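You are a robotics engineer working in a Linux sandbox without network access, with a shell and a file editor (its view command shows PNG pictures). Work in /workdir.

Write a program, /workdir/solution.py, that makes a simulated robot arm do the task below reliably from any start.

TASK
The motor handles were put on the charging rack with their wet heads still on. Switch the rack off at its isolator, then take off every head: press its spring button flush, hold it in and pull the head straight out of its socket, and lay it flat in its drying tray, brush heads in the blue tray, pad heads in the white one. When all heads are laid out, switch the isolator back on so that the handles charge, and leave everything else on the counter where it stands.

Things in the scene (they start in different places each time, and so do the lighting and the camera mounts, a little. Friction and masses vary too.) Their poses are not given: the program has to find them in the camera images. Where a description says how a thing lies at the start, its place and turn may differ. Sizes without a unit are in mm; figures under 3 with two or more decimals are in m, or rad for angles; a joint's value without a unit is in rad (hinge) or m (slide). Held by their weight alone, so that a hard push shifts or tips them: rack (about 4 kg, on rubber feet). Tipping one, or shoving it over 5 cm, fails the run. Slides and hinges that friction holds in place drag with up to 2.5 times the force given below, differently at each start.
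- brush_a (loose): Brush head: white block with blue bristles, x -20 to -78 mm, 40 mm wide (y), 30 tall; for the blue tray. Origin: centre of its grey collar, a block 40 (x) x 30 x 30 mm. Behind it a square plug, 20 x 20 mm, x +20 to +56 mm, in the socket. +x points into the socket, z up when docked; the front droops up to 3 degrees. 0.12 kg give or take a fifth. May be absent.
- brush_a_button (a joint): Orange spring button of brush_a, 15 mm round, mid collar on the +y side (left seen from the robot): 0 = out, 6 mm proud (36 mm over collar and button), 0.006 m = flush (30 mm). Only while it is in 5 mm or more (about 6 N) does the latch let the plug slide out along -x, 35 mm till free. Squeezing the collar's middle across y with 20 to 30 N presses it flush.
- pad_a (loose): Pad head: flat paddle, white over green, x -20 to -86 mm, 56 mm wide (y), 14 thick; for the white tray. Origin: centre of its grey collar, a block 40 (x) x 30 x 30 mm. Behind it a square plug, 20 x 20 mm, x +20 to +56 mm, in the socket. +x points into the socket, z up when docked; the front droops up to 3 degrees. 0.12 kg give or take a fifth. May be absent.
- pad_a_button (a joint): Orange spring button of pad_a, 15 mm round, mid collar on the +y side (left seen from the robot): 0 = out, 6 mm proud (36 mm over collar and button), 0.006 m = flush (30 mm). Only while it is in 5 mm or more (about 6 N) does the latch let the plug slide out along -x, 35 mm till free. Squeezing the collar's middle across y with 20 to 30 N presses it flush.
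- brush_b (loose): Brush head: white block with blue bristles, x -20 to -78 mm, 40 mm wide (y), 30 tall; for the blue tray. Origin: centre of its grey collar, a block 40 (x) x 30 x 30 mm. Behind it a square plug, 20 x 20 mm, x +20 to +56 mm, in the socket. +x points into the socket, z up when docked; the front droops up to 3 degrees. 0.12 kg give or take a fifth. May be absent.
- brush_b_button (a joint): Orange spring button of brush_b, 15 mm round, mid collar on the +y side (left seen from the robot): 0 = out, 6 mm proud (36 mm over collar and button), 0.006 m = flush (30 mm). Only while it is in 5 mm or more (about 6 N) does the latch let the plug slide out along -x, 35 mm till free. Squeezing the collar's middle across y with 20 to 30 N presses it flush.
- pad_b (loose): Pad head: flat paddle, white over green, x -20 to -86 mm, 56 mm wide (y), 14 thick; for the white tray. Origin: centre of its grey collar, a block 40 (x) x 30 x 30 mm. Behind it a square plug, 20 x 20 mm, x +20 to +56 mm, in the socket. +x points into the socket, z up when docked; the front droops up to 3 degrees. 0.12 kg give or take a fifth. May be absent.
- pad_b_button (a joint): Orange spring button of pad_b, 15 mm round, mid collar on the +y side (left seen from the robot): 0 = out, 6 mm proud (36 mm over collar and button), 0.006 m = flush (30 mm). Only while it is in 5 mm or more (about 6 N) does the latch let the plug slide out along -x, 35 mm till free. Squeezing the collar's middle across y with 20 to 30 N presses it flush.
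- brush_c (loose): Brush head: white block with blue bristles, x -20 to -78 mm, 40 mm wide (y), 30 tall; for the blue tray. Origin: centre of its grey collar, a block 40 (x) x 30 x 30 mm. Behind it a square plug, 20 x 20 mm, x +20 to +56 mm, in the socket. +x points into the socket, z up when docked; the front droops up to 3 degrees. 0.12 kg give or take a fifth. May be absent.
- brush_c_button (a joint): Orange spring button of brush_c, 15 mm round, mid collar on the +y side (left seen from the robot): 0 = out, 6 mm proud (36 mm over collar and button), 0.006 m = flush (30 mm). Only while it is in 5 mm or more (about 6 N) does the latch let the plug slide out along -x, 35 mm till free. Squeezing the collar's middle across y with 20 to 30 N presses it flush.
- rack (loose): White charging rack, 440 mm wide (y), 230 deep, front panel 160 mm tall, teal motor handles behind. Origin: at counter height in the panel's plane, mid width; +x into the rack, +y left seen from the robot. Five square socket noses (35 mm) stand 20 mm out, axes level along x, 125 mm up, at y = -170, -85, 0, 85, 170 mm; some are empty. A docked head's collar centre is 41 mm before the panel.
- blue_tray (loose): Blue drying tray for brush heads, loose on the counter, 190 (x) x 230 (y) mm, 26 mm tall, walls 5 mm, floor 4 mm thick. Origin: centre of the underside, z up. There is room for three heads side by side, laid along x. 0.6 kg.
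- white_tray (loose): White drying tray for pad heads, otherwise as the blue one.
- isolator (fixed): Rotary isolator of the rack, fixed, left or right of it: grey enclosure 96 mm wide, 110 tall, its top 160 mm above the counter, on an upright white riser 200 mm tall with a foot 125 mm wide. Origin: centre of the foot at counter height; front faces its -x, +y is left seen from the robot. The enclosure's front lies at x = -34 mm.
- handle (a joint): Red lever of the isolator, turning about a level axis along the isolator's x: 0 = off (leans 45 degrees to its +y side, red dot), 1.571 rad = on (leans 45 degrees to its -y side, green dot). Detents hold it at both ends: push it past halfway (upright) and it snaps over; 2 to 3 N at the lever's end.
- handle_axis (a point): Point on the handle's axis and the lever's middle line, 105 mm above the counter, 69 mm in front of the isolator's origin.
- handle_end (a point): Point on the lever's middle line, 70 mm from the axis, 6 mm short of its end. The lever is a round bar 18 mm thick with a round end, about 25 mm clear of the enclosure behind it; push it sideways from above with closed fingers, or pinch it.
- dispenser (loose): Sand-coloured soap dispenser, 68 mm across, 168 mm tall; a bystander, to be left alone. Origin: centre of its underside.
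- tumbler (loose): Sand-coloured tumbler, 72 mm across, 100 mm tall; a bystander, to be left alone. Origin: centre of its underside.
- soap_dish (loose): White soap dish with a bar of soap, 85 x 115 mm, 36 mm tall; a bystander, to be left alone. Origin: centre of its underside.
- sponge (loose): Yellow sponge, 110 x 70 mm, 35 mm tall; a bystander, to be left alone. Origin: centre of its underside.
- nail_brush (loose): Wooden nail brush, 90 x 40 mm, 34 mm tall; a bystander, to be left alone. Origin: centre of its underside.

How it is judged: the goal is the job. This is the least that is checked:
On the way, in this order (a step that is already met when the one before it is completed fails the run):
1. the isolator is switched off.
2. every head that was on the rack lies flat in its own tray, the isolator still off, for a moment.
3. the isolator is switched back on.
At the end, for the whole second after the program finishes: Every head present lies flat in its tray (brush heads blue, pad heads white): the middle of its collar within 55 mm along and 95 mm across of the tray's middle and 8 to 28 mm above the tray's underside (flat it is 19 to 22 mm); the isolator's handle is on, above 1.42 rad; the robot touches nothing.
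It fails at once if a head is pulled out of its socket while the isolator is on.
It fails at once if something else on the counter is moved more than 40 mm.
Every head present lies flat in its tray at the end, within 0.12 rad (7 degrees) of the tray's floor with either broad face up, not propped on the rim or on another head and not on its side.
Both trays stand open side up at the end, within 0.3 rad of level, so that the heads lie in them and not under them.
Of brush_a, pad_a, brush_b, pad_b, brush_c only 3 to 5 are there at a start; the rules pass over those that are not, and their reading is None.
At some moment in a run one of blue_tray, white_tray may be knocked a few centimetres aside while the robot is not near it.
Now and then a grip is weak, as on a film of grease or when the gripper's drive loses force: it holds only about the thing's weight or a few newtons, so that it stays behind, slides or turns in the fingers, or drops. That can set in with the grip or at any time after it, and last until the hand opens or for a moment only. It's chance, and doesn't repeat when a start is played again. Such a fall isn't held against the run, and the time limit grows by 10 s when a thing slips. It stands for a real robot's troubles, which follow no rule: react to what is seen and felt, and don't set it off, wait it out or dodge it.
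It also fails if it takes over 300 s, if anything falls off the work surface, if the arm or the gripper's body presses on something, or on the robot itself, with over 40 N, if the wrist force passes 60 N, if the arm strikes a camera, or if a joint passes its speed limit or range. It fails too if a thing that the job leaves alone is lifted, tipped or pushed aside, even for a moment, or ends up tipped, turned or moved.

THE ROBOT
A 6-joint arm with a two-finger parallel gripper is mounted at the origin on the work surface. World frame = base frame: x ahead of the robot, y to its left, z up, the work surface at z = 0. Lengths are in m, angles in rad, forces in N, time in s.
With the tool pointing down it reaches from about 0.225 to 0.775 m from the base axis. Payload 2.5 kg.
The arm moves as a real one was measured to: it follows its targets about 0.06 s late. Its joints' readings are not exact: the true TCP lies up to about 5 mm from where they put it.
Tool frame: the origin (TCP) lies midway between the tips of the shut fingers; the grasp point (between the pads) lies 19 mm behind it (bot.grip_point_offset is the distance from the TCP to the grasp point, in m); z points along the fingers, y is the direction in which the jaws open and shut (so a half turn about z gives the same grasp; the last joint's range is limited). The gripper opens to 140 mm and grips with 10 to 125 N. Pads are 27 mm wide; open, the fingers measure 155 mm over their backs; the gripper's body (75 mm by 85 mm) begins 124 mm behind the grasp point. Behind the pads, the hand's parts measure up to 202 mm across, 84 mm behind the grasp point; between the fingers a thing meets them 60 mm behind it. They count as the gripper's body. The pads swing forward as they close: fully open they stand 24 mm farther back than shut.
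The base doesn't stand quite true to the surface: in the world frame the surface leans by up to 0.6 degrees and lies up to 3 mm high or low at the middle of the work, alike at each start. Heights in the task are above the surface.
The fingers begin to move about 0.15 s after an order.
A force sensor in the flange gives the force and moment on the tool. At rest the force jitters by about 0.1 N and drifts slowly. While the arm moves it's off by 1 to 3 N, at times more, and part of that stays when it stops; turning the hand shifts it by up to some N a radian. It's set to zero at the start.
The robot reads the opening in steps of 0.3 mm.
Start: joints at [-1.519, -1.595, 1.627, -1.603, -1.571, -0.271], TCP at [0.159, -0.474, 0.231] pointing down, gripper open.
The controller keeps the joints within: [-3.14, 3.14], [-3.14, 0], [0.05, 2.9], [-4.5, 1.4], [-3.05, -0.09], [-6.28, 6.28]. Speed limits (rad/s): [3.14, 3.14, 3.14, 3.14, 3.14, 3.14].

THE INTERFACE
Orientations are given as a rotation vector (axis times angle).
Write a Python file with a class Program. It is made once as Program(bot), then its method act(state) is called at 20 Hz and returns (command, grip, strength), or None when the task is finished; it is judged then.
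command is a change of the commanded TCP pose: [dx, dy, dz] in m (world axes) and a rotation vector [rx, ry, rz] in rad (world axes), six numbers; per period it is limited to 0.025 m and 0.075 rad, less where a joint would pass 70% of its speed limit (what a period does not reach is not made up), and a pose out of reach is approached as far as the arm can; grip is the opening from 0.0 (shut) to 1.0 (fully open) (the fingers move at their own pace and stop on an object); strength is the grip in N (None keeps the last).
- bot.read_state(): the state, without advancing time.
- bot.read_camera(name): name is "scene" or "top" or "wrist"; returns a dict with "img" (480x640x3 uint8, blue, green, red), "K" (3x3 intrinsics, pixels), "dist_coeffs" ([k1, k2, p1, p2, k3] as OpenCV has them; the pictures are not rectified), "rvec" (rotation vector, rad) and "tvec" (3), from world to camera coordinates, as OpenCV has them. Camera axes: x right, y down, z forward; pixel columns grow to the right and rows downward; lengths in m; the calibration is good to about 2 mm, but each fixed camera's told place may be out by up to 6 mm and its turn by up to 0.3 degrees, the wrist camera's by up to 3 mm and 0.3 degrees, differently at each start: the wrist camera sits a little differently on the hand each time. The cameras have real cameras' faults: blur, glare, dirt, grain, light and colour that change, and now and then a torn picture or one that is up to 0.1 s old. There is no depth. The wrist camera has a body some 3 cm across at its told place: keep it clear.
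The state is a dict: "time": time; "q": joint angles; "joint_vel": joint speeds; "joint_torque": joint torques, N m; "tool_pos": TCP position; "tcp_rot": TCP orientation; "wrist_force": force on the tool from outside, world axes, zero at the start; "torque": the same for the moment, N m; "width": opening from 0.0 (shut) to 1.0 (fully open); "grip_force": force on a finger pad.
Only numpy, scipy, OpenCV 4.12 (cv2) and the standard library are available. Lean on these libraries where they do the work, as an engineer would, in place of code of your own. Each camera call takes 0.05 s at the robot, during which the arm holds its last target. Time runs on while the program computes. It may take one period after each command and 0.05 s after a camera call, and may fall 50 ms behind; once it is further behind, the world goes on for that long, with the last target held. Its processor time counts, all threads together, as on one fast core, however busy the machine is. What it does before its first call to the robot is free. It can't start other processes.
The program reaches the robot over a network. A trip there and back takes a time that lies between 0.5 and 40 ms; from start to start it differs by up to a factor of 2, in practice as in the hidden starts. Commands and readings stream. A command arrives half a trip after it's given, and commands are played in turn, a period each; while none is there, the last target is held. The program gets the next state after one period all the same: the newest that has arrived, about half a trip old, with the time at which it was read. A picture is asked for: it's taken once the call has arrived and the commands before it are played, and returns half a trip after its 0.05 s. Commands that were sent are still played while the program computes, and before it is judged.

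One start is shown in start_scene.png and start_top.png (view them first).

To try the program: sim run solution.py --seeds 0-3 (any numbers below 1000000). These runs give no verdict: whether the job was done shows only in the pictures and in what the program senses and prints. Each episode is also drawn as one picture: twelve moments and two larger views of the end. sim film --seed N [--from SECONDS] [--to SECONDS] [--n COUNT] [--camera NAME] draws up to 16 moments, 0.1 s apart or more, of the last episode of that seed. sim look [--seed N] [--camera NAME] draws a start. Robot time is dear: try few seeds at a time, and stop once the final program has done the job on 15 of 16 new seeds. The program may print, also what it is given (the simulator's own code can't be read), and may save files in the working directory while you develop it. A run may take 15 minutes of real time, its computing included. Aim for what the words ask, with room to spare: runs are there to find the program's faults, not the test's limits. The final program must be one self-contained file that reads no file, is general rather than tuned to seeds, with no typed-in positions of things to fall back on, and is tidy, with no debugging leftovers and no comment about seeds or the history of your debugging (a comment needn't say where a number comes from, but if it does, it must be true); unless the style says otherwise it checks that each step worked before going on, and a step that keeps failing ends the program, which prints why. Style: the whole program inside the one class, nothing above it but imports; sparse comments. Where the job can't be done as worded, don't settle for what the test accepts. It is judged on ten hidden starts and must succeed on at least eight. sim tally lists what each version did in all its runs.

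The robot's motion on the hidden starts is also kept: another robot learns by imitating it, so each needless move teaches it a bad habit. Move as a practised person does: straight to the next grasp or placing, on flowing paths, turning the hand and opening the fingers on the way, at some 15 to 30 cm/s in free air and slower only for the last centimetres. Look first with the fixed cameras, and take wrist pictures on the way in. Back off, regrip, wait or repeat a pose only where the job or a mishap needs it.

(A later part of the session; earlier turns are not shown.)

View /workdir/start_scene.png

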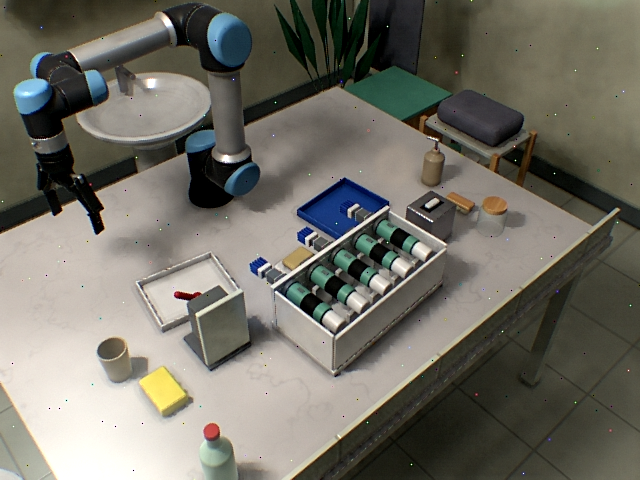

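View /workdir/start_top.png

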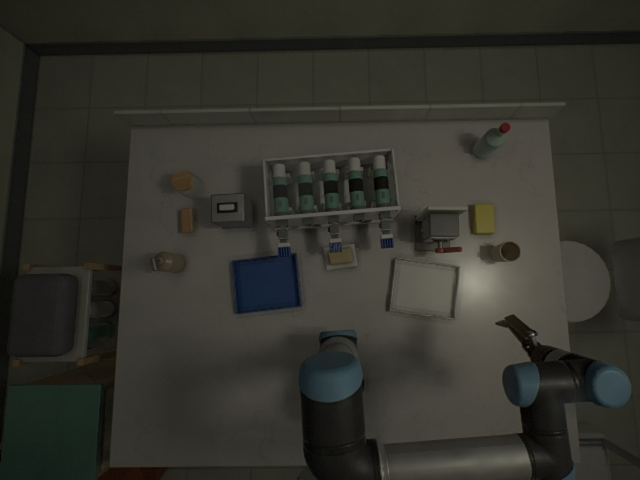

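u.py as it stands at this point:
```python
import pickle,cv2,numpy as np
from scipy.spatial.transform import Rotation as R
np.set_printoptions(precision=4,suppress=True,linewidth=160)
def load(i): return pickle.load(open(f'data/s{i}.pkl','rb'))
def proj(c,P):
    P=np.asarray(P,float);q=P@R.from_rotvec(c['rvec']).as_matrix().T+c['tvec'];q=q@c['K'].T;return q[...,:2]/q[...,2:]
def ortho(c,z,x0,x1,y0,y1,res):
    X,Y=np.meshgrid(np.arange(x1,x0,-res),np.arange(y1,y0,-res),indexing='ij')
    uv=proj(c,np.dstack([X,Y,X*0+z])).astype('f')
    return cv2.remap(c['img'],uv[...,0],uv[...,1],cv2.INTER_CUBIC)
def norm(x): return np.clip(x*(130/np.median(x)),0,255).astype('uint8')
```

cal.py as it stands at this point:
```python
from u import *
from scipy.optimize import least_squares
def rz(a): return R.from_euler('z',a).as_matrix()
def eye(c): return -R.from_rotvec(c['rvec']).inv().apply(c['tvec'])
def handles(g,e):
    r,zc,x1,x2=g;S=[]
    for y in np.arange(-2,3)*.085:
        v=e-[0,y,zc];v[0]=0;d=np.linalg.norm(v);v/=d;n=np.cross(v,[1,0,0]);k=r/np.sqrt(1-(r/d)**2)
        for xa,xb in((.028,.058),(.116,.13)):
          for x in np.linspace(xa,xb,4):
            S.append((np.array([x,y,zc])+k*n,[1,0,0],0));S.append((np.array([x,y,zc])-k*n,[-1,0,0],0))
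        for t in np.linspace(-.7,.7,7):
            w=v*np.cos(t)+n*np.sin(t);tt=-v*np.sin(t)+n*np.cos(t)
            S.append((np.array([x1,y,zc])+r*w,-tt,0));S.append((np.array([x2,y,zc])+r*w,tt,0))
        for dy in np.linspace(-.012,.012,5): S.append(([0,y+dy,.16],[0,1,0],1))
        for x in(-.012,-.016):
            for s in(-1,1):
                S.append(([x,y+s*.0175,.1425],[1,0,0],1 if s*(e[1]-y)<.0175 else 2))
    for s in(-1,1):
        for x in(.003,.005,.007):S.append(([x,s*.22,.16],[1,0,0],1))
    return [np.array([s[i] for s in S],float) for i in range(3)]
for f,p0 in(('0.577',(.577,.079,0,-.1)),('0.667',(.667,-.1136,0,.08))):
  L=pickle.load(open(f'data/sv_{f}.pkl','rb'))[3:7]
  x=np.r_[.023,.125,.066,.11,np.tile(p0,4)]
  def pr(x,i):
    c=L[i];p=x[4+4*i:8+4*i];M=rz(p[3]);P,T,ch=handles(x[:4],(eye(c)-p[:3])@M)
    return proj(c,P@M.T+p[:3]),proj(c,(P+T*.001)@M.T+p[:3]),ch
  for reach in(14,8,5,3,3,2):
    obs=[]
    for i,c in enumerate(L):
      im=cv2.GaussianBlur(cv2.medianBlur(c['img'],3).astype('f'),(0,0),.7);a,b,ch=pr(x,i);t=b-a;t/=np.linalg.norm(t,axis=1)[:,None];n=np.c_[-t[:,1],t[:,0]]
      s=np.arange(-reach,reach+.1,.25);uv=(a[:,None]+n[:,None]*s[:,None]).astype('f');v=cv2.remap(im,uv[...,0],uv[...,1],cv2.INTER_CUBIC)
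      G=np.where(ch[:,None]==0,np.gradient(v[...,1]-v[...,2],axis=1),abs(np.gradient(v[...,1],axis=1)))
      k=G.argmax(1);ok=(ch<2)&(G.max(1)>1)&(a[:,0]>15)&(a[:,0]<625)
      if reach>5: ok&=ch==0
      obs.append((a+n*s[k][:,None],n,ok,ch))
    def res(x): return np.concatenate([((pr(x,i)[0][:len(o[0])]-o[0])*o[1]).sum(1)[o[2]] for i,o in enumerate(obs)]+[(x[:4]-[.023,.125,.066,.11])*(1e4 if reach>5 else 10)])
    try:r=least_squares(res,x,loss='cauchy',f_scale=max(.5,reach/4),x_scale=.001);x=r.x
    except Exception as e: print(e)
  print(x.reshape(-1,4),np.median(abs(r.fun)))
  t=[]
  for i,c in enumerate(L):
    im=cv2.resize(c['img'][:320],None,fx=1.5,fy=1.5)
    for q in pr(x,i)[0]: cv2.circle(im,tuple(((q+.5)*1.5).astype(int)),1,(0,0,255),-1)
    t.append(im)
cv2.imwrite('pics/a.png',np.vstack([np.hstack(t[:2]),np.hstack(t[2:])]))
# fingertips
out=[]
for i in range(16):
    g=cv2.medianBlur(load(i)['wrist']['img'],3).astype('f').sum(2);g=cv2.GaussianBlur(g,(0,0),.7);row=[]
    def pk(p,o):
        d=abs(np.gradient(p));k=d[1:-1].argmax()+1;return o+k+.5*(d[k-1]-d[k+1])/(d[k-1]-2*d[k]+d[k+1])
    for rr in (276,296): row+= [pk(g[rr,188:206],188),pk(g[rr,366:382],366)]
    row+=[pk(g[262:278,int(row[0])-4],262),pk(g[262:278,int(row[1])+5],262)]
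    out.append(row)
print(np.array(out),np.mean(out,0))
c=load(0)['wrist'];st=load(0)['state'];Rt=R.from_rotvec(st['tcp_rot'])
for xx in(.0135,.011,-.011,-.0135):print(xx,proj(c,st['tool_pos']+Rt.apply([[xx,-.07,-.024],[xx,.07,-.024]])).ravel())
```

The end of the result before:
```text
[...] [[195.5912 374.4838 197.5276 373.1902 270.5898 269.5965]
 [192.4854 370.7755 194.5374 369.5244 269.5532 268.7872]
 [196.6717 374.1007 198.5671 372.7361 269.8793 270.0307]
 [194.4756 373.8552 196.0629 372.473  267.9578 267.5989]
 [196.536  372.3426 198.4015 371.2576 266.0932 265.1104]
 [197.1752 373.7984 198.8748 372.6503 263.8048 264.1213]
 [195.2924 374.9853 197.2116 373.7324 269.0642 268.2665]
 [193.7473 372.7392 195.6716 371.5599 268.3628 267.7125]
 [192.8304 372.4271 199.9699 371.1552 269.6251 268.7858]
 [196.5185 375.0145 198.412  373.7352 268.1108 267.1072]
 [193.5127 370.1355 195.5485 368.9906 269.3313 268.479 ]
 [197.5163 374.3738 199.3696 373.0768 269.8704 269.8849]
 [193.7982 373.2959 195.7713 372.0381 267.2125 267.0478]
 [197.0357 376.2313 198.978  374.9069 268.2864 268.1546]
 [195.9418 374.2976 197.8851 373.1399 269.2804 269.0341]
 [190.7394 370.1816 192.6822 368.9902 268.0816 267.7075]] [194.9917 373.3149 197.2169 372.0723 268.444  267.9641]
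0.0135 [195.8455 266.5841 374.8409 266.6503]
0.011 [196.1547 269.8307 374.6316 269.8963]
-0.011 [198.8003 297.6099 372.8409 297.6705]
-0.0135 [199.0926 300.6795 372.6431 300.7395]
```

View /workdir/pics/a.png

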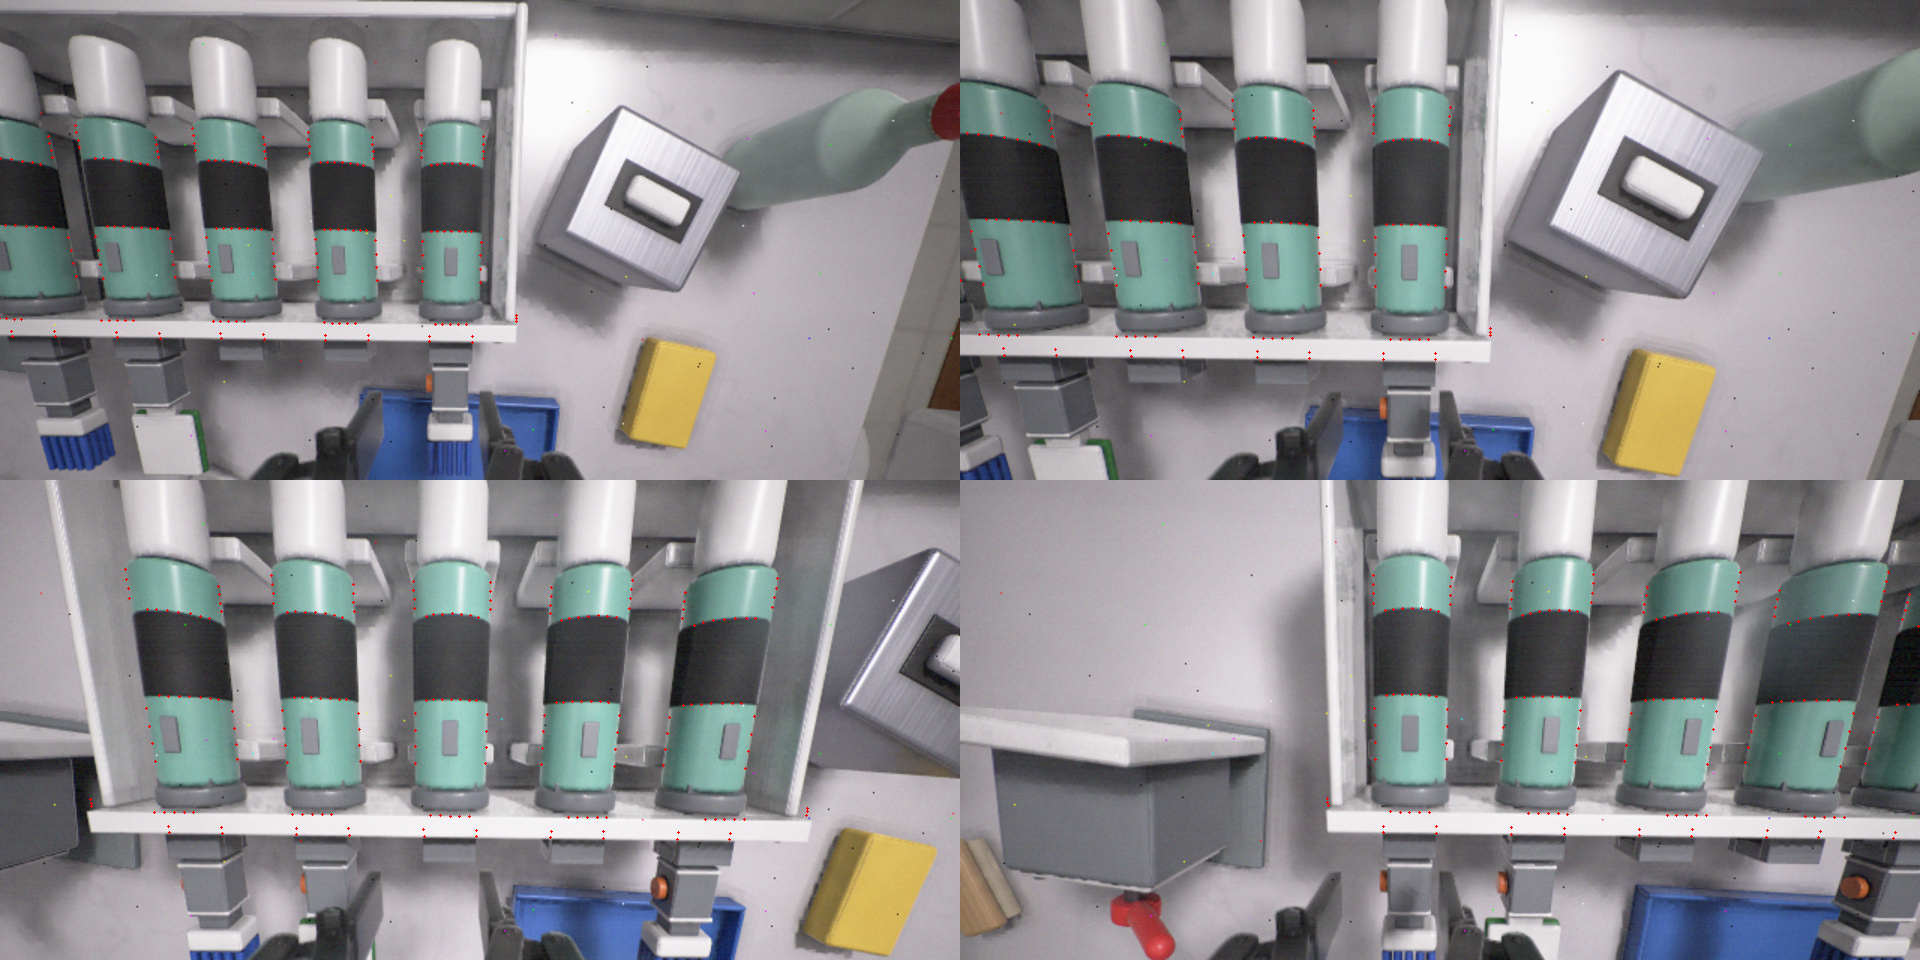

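```bash
cd /workdir; sed -i 's/.066,.11/.0755,.119/g; s/(.577,.079,0,-.1)/(.5545,.074,0,-.1)/; s/(.667,-.1136,0,.08)/(.653,-.125,0,.07)/; s/((.028,.058),(.116,.13))/((.036,.068),(.125,.14))/' cal.py; python3 cal.py | head -10
```

View /workdir/pics/a.png

```text
[[ 0.0237  0.1253  0.0763  0.1193]
 [ 0.5526  0.0737  0.0026 -0.098 ]
 [ 0.5528  0.0741  0.0025 -0.098 ]
 [ 0.5539  0.0739  0.004  -0.0974]
 [ 0.555   0.0742  0.0047 -0.0971]] 0.24532613895129068
[[ 0.0235  0.125   0.0756  0.1189]
 [ 0.6521 -0.1252  0.0012  0.0685]
 [ 0.6522 -0.1249  0.0018  0.0695]
 [ 0.6528 -0.1252  0.0028  0.0693]
 [ 0.6535 -0.1249  0.004   0.0693]] 0.24606585098741457
```

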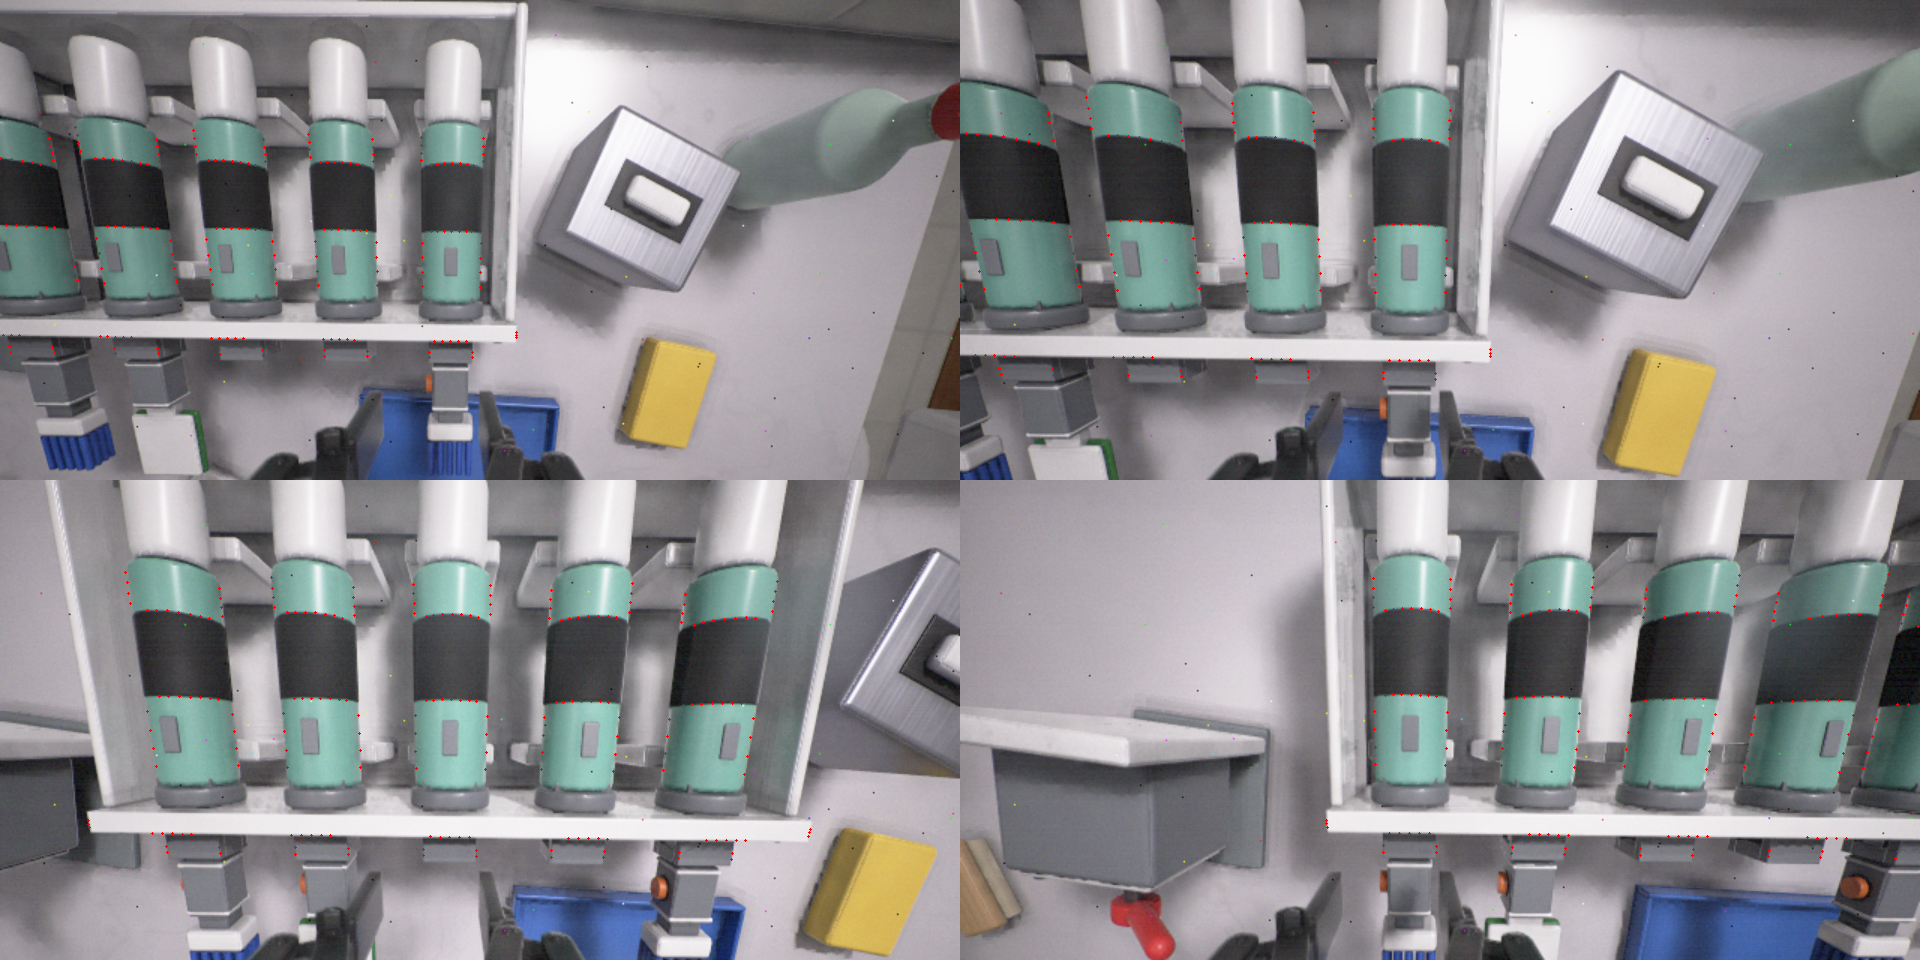

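```bash
cd /workdir; cat > head.py <<'E'
import itertools
from collections import deque

import cv2
import numpy as np
from scipy.optimize import least_squares
from scipy.spatial.transform import Rotation


class Program:
    """Poses are [x, y, z, yaw]; the hand points down with its camera on the +x side."""

    class Failure(Exception):
        pass

    SOCKETS = np.arange(-2, 3) * 0.085
    COLLAR_X, COLLAR_Z = -0.041, 0.125
    TRAY_HALF, TRAY_RIM, TRAY_FLOOR = np.array([0.095, 0.115]), 0.026, 0.004
    LEVER_Z, LEVER_REACH, LEVER_RADIUS = 0.105, 0.067, 0.009
    ON, OFF = -np.pi / 4, np.pi / 4  # the lever's lean from upright towards +y
    HAND_OUTLINE = np.array([(245, 252), (262, 185), (312, 185), (332, 252), (385, 290), (505, 425),
                             (505, 480), (0, 480), (0, 420), (190, 290)])

E
cat > vision.py <<'E'
    # ---- geometry ----

    @staticmethod
    def turn(yaw):
        c, s = np.cos(yaw), np.sin(yaw)
        return np.array([[c, -s, 0], [s, c, 0], [0, 0, 1]])

    def to_world(self, pose, points):
        return np.asarray(points, float) @ self.turn(pose[3]).T + pose[:3]

    def to_local(self, pose, points):
        return (np.asarray(points, float) - pose[:3]) @ self.turn(pose[3])

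    def offset(self, pose, x=0.0, y=0.0, z=0.0):
        return np.append(self.to_world(pose, [x, y, z]), pose[3])

    @staticmethod
    def unit(v):
        return v / np.maximum(np.linalg.norm(v, axis=-1, keepdims=True), 1e-9)

    # ---- pictures ----

    def picture(self, name):
        raw = self.bot.read_camera(name)
        rot = cv2.Rodrigues(np.asarray(raw["rvec"], float))[0]
        eye = -rot.T @ raw["tvec"]
        img = raw["img"]
        if np.any(raw["dist_coeffs"]):
            img = cv2.undistort(img, raw["K"], raw["dist_coeffs"])
        if name != "top":
            img = cv2.medianBlur(img, 3)
        if name == "wrist":
            eye = eye + self.camera_error @ rot
        return {"name": name, "img": img.astype(np.float32), "rot": rot, "eye": eye, "M": raw["K"] @ rot}

    @staticmethod
    def project(view, points):
        q = (points - view["eye"]) @ view["M"].T
        return q[..., :2] / np.maximum(q[..., 2:], 1e-3)

    def unproject(self, view, pixel, z):
        ray = np.linalg.solve(view["M"], [pixel[0], pixel[1], 1.0])
        return view["eye"] + ray * (z - view["eye"][2]) / ray[2]

    def rectify(self, view, img, pose, half, step):
        """The level plane through pose as a map, rows along its x and columns along its y."""
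        nx, ny = np.round(np.array(half) / step).astype(int)
        axes = self.turn(pose[3]) * step
        corner = self.to_world(pose, [-nx * step, -ny * step, 0]) - view["eye"]
        warp = view["M"] @ np.column_stack([axes[:, 1], axes[:, 0], corner])
        return cv2.warpPerspective(img, warp, (2 * ny + 1, 2 * nx + 1), flags=cv2.INTER_LINEAR | cv2.WARP_INVERSE_MAP)

    @staticmethod
    def tint(img, colour):
        b, g, r = img[..., 0], img[..., 1], img[..., 2]
        more = {"teal": lambda: g - r, "blue": lambda: b - r, "red": lambda: r - np.maximum(g, b) - abs(g - b),
                "orange": lambda: np.minimum(r - g, r - b), "green": lambda: g - np.maximum(r, b)}[colour]()
        return more / (b + g + r + 30) * 3

    def usable(self, view):
        mask = np.zeros(view["img"].shape[:2], np.uint8)
        mask[4:-4, 4:-4] = 1
        if view["name"] == "wrist":
            cv2.fillPoly(mask, [self.HAND_OUTLINE], 0)
        return mask

    def search(self, view, layers, centre, half, yaws, step, rate):
        """Best pose near centre; rate turns a rectified map into a score for each of its cells."""
        best = (-np.inf, None)
        for yaw in yaws:
            pose = np.append(centre, yaw)
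            score = rate(self.rectify(view, layers, pose, half, step), step)
            _, top, _, (col, row) = cv2.minMaxLoc(score)
            if top > best[0]:
                best = (top, self.offset(pose, (row - score.shape[0] // 2) * step, (col - score.shape[1] // 2) * step))
        return best

    def fit_edges(self, view, measure, model, guess, sigma, reaches, floor, signed=True, mask=None):
        """Fit model(params) -> (points, tangents) to edges; signed edges rise to the tangent's right.

        Returns the parameters and the number of points that lie on an edge."""
        mask = self.usable(view) if mask is None else mask
        params, hits = np.array(guess, float), 0
        for reach in reaches:
            points, tangents = model(params)
            at = self.project(view, points)
            along = self.unit(self.project(view, points + 1e-3 * tangents) - at)
            normal = along[:, ::-1] * [-1, 1]
            steps = np.arange(-reach - 1, reach + 1.1, 0.5)
            grid = (at[:, None] + normal[:, None] * steps[:, None]).astype(np.float32)
            profile = measure(sum(cv2.remap(view["img"], grid + k * along[:, None].astype(np.float32), None,
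                                            cv2.INTER_LINEAR) for k in (-1.5, 0, 1.5)) / 3)
            rise = profile[:, 4:] - profile[:, :-4]
            rise = rise if signed else abs(rise)
            seen = cv2.remap(mask, grid, None, cv2.INTER_NEAREST).all(1) & (rise.max(1) > floor)
            if seen.sum() < 8:
                return params, 0
            peak = np.maximum(rise - 0.7 * rise.max(1, keepdims=True), 1e-9) \
                * (abs(np.arange(rise.shape[1]) - rise.argmax(1)[:, None]) <= 3)
            shift = (peak @ steps[2:-2] / peak.sum(1))[seen]
            slopes = np.column_stack([((self.project(view, model(params + d)[0]) - at) * normal).sum(1)[seen] / 0.01
                                      for d in np.diag(sigma) * 0.01])
            jacobian = np.vstack([slopes, 0.5 * np.eye(len(params))])
            target = np.append(shift, 0.5 * (guess - params) / sigma)
            result = least_squares(lambda d: jacobian @ d - target, np.zeros(len(params)), lambda d: jacobian,
                                   loss="soft_l1", f_scale=0.2 + reach / 10, max_nfev=12)
            params = params + result.x * sigma
            hits = int((abs(result.fun[:len(shift)]) < 1.2).sum())
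        return params, hits

    def calibrate_wrist(self):
        """Find how the wrist camera sits on the hand from the tips of the open fingers."""
        view = self.picture("wrist")
        hand = Rotation.from_rotvec(self.state["tcp_rot"]).as_matrix()
        inner = [((x, s * 0.07, -0.024), (s, 0, 0)) for s in (-1, 1) for x in np.linspace(-0.01, 0.01, 8)]
        ends = [((0.013, s * y, -0.024), (0, -1, 0)) for s in (-1, 1) for y in np.linspace(0.072, 0.075, 4)]
        points, tangents = (np.array(part) @ hand.T for part in zip(*inner, *ends))
        points = points + self.state["tool_pos"]
        error, hits = self.fit_edges(view, lambda c: np.log(c.sum(-1) + 30),
                                     lambda e: (points - e @ view["rot"][:2], -tangents), np.zeros(2),
                                     np.full(2, 0.003), (6, 3), 0.04, mask=np.ones(view["img"].shape[:2], np.uint8))
        if hits >= 16 and abs(error).max() < 0.005:
            self.camera_error = self.camera_error + np.append(error, 0)
            return True
        return False

    # ---- rack ----

    def find_rack(self, view):
        def rate(teal, step):
            x, y = np.meshgrid(np.arange(-24, 25) * step + 0.09, np.arange(-60, 61) * step, indexing="ij")
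            handles = (abs(y[..., None] - self.SOCKETS).min(-1) < 0.023) & (x > 0.03) & (x < 0.145)
            return cv2.matchTemplate(teal, np.float32(handles & (abs(x - 0.0975) > 0.0215)), cv2.TM_CCOEFF_NORMED)

        teal = np.clip(self.tint(view["img"], "teal"), 0, 0.4)
        _, pose = self.search(view, teal, [0.65, 0, 0.14], (0.35, 0.55), np.arange(-0.4, 0.41, 0.05), 0.004, rate)
        return self.fit_rack(view, self.offset(pose, -0.09, 0, -0.14), 0.0005, (4, 2, 2))

    def fit_rack(self, view, guess, z_sigma, reaches):
        """Fit the outlines of the teal handles and the borders of their black bands."""
        radius, ahead = 0.0235, np.array([1.0, 0, 0])
        points, tangents = [], []
        eye = self.to_local(guess, view["eye"])
        for y in self.SOCKETS:
            axis = np.array([0, y, self.COLLAR_Z])
            sight = (eye - axis) * [0, 1, 1]
            up = self.unit(sight)
            left = np.array([0, up[2], -up[1]])
            outline = radius / np.sqrt(1 - radius ** 2 / (sight @ sight))
            for side, x in itertools.product((-1, 1), (0.04, 0.05, 0.06, 0.068, 0.127, 0.136)):
                points.append(axis + x * ahead + side * outline * left)
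                tangents.append(side * ahead)
            for (side, x), a in itertools.product(((-1, 0.076), (1, 0.119)), np.linspace(-0.7, 0.7, 6)):
                points.append(axis + x * ahead + radius * (up * np.cos(a) + left * np.sin(a)))
                tangents.append(side * (left * np.cos(a) - up * np.sin(a)))
        points, tangents = np.array(points), np.array(tangents)
        scale = 1 / (np.median(view["img"][::8, ::8]) + 10)
        pose, hits = self.fit_edges(view, lambda c: (c[..., 1] - c[..., 2]) * scale,
                                    lambda p: (self.to_world(p, points), tangents @ self.turn(p[3]).T),
                                    guess, np.array([0.01, 0.01, z_sigma, 0.03]), reaches, 0.025)
        return pose if hits >= 45 else None

    def patch(self, view, pose, x, y, z):
        """Colours of a level rectangle given by its x and y bounds in pose's frame."""
        centre = self.offset(pose, np.mean(x), np.mean(y), z)
        return self.rectify(view, view["img"], centre, (np.ptp(x) / 2, np.ptp(y) / 2), 0.002).reshape(-1, 3)

    # ---- isolator ----

    def lever_outline(self, view, params):
        """The lever's silhouette; params are the pose of the counter point under its axis and its lean."""
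        lean = params[4]
        hub, end = self.to_world(params, [[0, 0, self.LEVER_Z], [0, self.LEVER_REACH * np.sin(lean),
                                                                 self.LEVER_Z + self.LEVER_REACH * np.cos(lean)]])
        sight = self.unit(view["eye"] - end)
        left = self.unit(np.cross(sight, end - hub))
        ahead = np.cross(left, sight)
        bar = hub + np.linspace(0.35, 1, 8)[:, None] * (end - hub)
        a = np.linspace(-1.1, 1.1, 7)[:, None]
        out, around = ahead * np.cos(a) + left * np.sin(a), ahead * np.sin(a) - left * np.cos(a)
        points = [bar + self.LEVER_RADIUS * left, bar - self.LEVER_RADIUS * left,
                  end + self.LEVER_RADIUS * out, hub - 0.012 * out[2:5]]
        return np.vstack(points), np.vstack([[ahead] * 8, [-ahead] * 8, around, -around[2:5]])

    def fit_lever(self, view, guess, sigma, reaches):
        params, hits = self.fit_edges(view, lambda c: np.clip(self.tint(c, "red"), 0, 0.6),
                                      lambda p: self.lever_outline(view, p), guess, np.array(sigma), reaches, 0.08,
                                      mask=np.ones(view["img"].shape[:2], np.uint8))
        return params, hits

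    def red_blobs(self, view, z):
        red = np.uint8(self.tint(view["img"], "red") > 0.3)
        _, _, stats, centres = cv2.connectedComponentsWithStats(cv2.morphologyEx(red, cv2.MORPH_CLOSE, np.ones((3, 3))))
        return [self.unproject(view, c, z) for s, c in zip(stats[1:], centres[1:]) if s[cv2.CC_STAT_AREA] > 25]

    def find_lever(self, view):
        best = (14, None)
        for blob in self.red_blobs(view, 0.127):
            x, y, _ = self.to_local(self.rack, blob)
            if abs(x + 0.05) < 0.17 and 0.22 < abs(y) < 0.6:
                guess = np.append(self.offset([*blob[:2], 0, self.rack[3]], y=0.022), self.ON)
                params, hits = self.fit_lever(view, guess, (0.01, 0.01, 1e-4, 0.1, 1e-3), (4, 2, 2))
                if hits > best[0]:
                    best = (hits, params[:4])
        return best[1]

    # ---- trays ----

    def rate_tray(self, layers, step):
        """Edge strength along the four sides of a rim; the last layer marks what is visible."""
        hx, hy = np.round((self.TRAY_HALF - 0.003) / step).astype(int)
        visible = cv2.erode(np.float32(layers[..., 2] > 0.99), np.ones((3, 3)))
        slopes = []
        for dx, dy in ((0, 1), (1, 0)):
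            slope = abs(cv2.Sobel(layers, cv2.CV_32F, dx, dy, scale=0.125))
            slopes.append(np.sqrt(np.minimum(slope[..., 0] + slope[..., 1], 0.1)))
        sides = []
        band = 2 * int(0.004 / step) + 1
        for k, size in enumerate(((2 * hy - 1, band), (band, 2 * hx - 1))):
            strength = cv2.blur((slopes[k] - 0.8 * slopes[1 - k]) * visible, size)
            share = cv2.blur(visible, size)
            mean = np.sqrt(np.maximum(strength + 0.02 * np.maximum(0.4 - share, 0), 0) / np.maximum(share, 0.4))
            sides += [mean[:-2 * hx, hy:-hy], mean[2 * hx:, hy:-hy]] if k == 0 else \
                     [mean[hx:-hx, :-2 * hy], mean[hx:-hx, 2 * hy:]]
        return sum(sides) / 4

    def tray_layers(self, view, mask):
        img = view["img"]
        return cv2.merge([np.log(img[..., 1] + 10), 0.5 * self.tint(img, "blue"), np.float32(mask)])

    def find_trays(self, view):
        mask = self.usable(view)
        behind = self.to_world(self.rack, [(-0.03, -0.25, 0.1), (-0.03, 0.25, 0.1), (0.3, 0.25, 0.16), (0.3, -0.25, 0.16)])
        cv2.fillPoly(mask, [np.int32(self.project(view, behind))], 0)
        layers = self.tray_layers(view, mask)
        trays = {}
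        for side in (-1, 1):
            score, pose = self.search(view, layers, [0.42, side * 0.29, 0.02], (0.34, 0.36),
                                      np.arange(-0.9, 0.91, 0.06), 0.005, self.rate_tray)
            score, pose = self.search(view, layers, pose[:3], self.TRAY_HALF + 0.02,
                                      pose[3] + np.arange(-3, 4) * 0.015, 0.002, self.rate_tray)
            blue = np.median(self.tint(self.patch(view, pose, (-0.07, 0.07), (-0.09, 0.09), 0), "blue"))
            if score > 0.15:
                trays["brush" if blue > 0.3 else "pad"] = self.offset(pose, z=-pose[2])
        return trays if len(trays) == 2 else None
E
cat > t1.py <<'E'
from u import *
import time
exec(open('head.py').read()+open('vision.py').read())
cv2.setNumThreads(1)
class Bot:
    def read_camera(s,n): return s.d[n]
def mk(i):
    p=Program.__new__(Program);p.bot=Bot();p.bot.d=load(i);p.camera_error=np.zeros(3);p.state=p.bot.d['state'];return p
if __name__=='__main__':
  T=[];F=[]
  for i in range(16):
    p=mk(i);t=time.time();ok=p.calibrate_wrist();v=p.picture('top');p.rack=p.find_rack(v);lv=p.find_lever(v);tr=p.find_trays(v)
    print(i,ok,p.camera_error[:2]*1e3,p.rack,lv,'%.2f'%(time.time()-t))
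    print('    iso',p.to_local(p.rack,lv[:3])[:2],{k:(q[[0,1,3]],p.to_local(p.rack,q[:3])[:2],p.to_local(lv,q[:3])[:2]) for k,q in tr.items()})
    im=norm(cv2.resize(p.bot.d['top']['img'][130:350,170:520],None,fx=1.4,fy=1.4))
    f=lambda P:np.int32((p.project(v,P)-[170,130]+.5)*1.4)
    for q in tr.values(): cv2.polylines(im,[f(p.to_world(q,[(a*.095,b*.115,.026) for a,b in((1,1),(1,-1),(-1,-1),(-1,1))]))],True,(0,0,255))
    for q in f(p.lever_outline(v,np.r_[lv,p.ON])[0]): im[q[1],q[0]]=(0,255,0)
    T.append(im)
    F.append(norm(p.rectify(v,v['img'],p.offset(p.rack,-.06,0,.135),(.1,.23),.001)[::-1,::-1]))
  cv2.imwrite('pics/a.png',np.vstack([np.hstack(T[i:i+4]) for i in range(0,16,4)]))
  cv2.imwrite('pics/b.png',np.vstack([np.hstack(F[i:i+4]) for i in range(0,16,4)]))
E
python3 t1.py
```

View /workdir/pics/a.png

View /workdir/pics/b.png

```text
Traceback (most recent call last):
  File "/workdir/t1.py", line 12, in <module>
    p=mk(i);t=time.time();ok=p.calibrate_wrist();v=p.picture('top');p.rack=p.find_rack(v);lv=p.find_lever(v);tr=p.find_trays(v)
                                                                                             ~~~~~~~~~~~~^^^
  File "<string>", line 222, in find_lever
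  File "<string>", line 35, in to_local
TypeError: 'NoneType' object is not subscriptable
```

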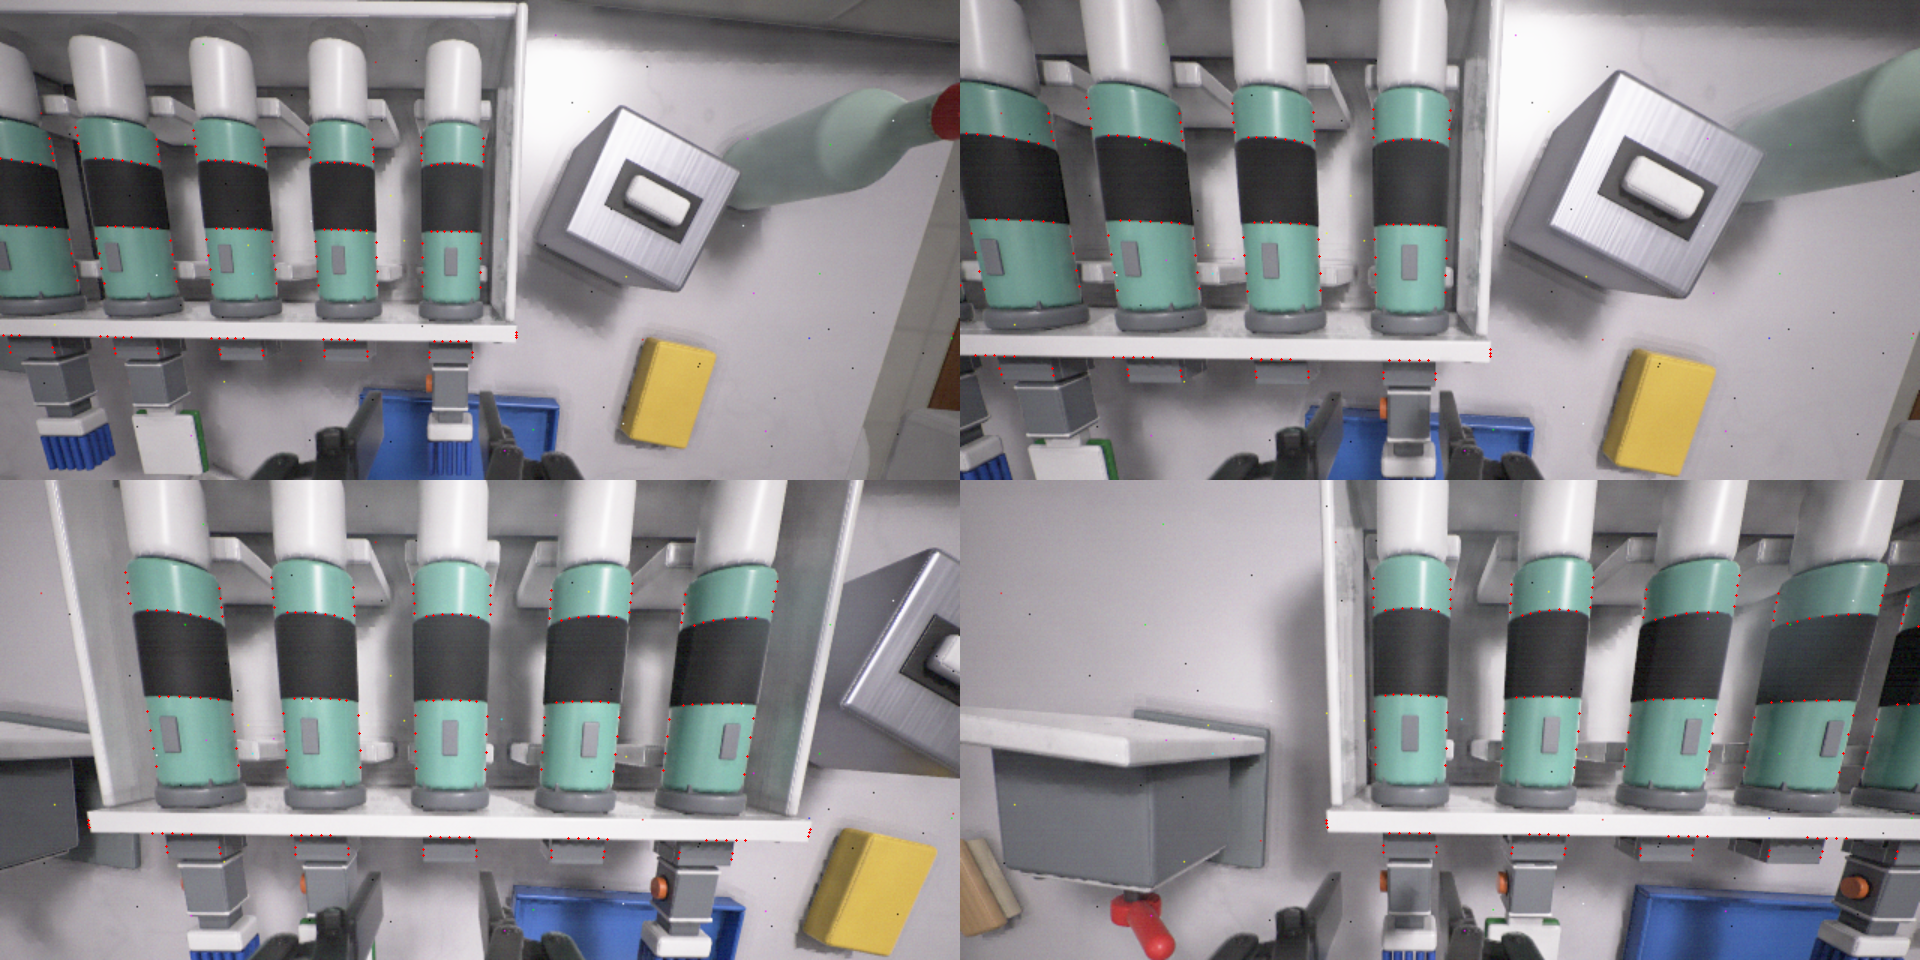

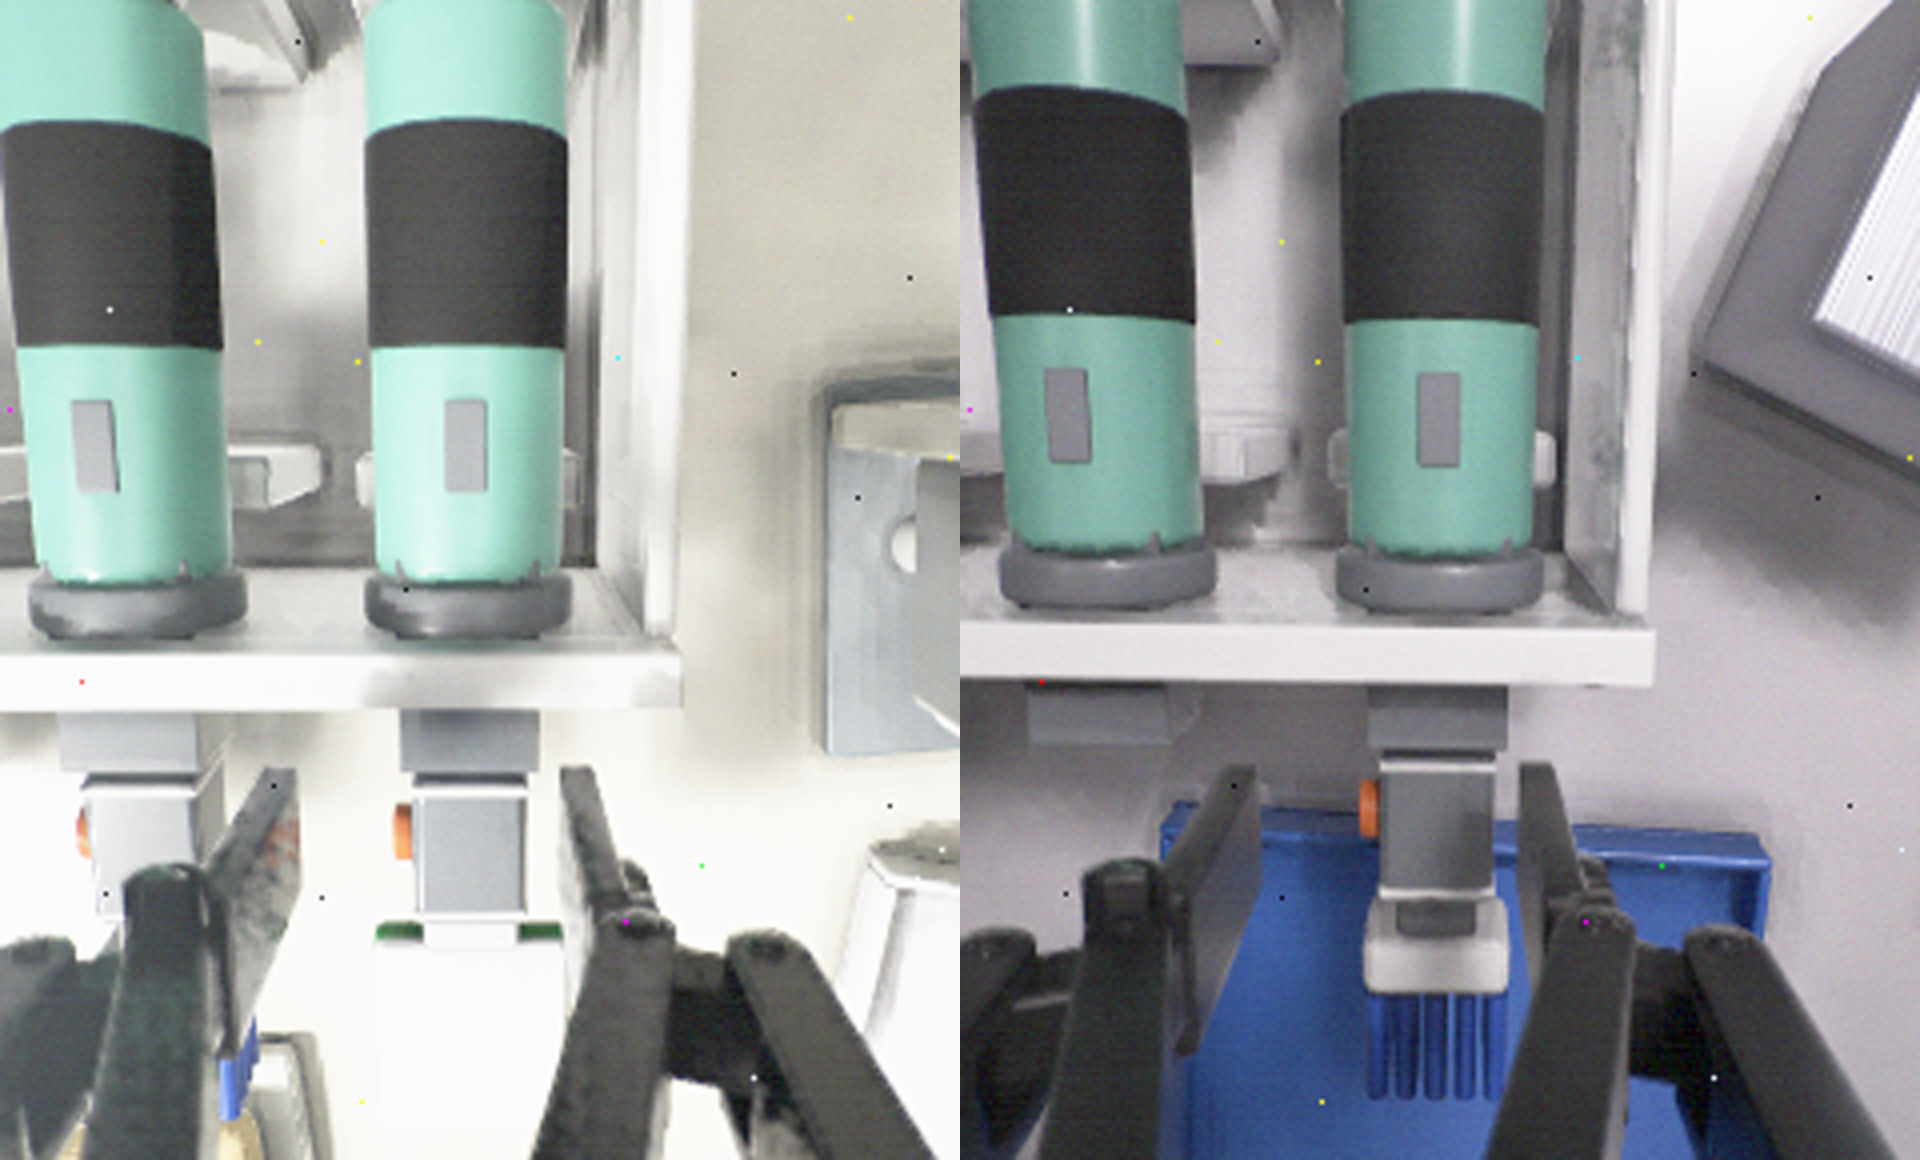

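```bash
cd /workdir; cat > t2.py <<'E'
from t1 import *
p=mk(0);v=p.picture('top')
o=p.fit_edges
def w(*a,**k):
    r=o(*a,**k);print(a[3],r);return r
p.fit_edges=w
p.find_rack(v);p.calibrate_wrist()
E
python3 t2.py
```

```text
[ 0.8188  0.0594  0.     -0.1   ] (array([ 0.8188,  0.0594,  0.    , -0.1   ]), 0)
[0. 0.] (array([ 0.0002, -0.009 ]), 18)
```

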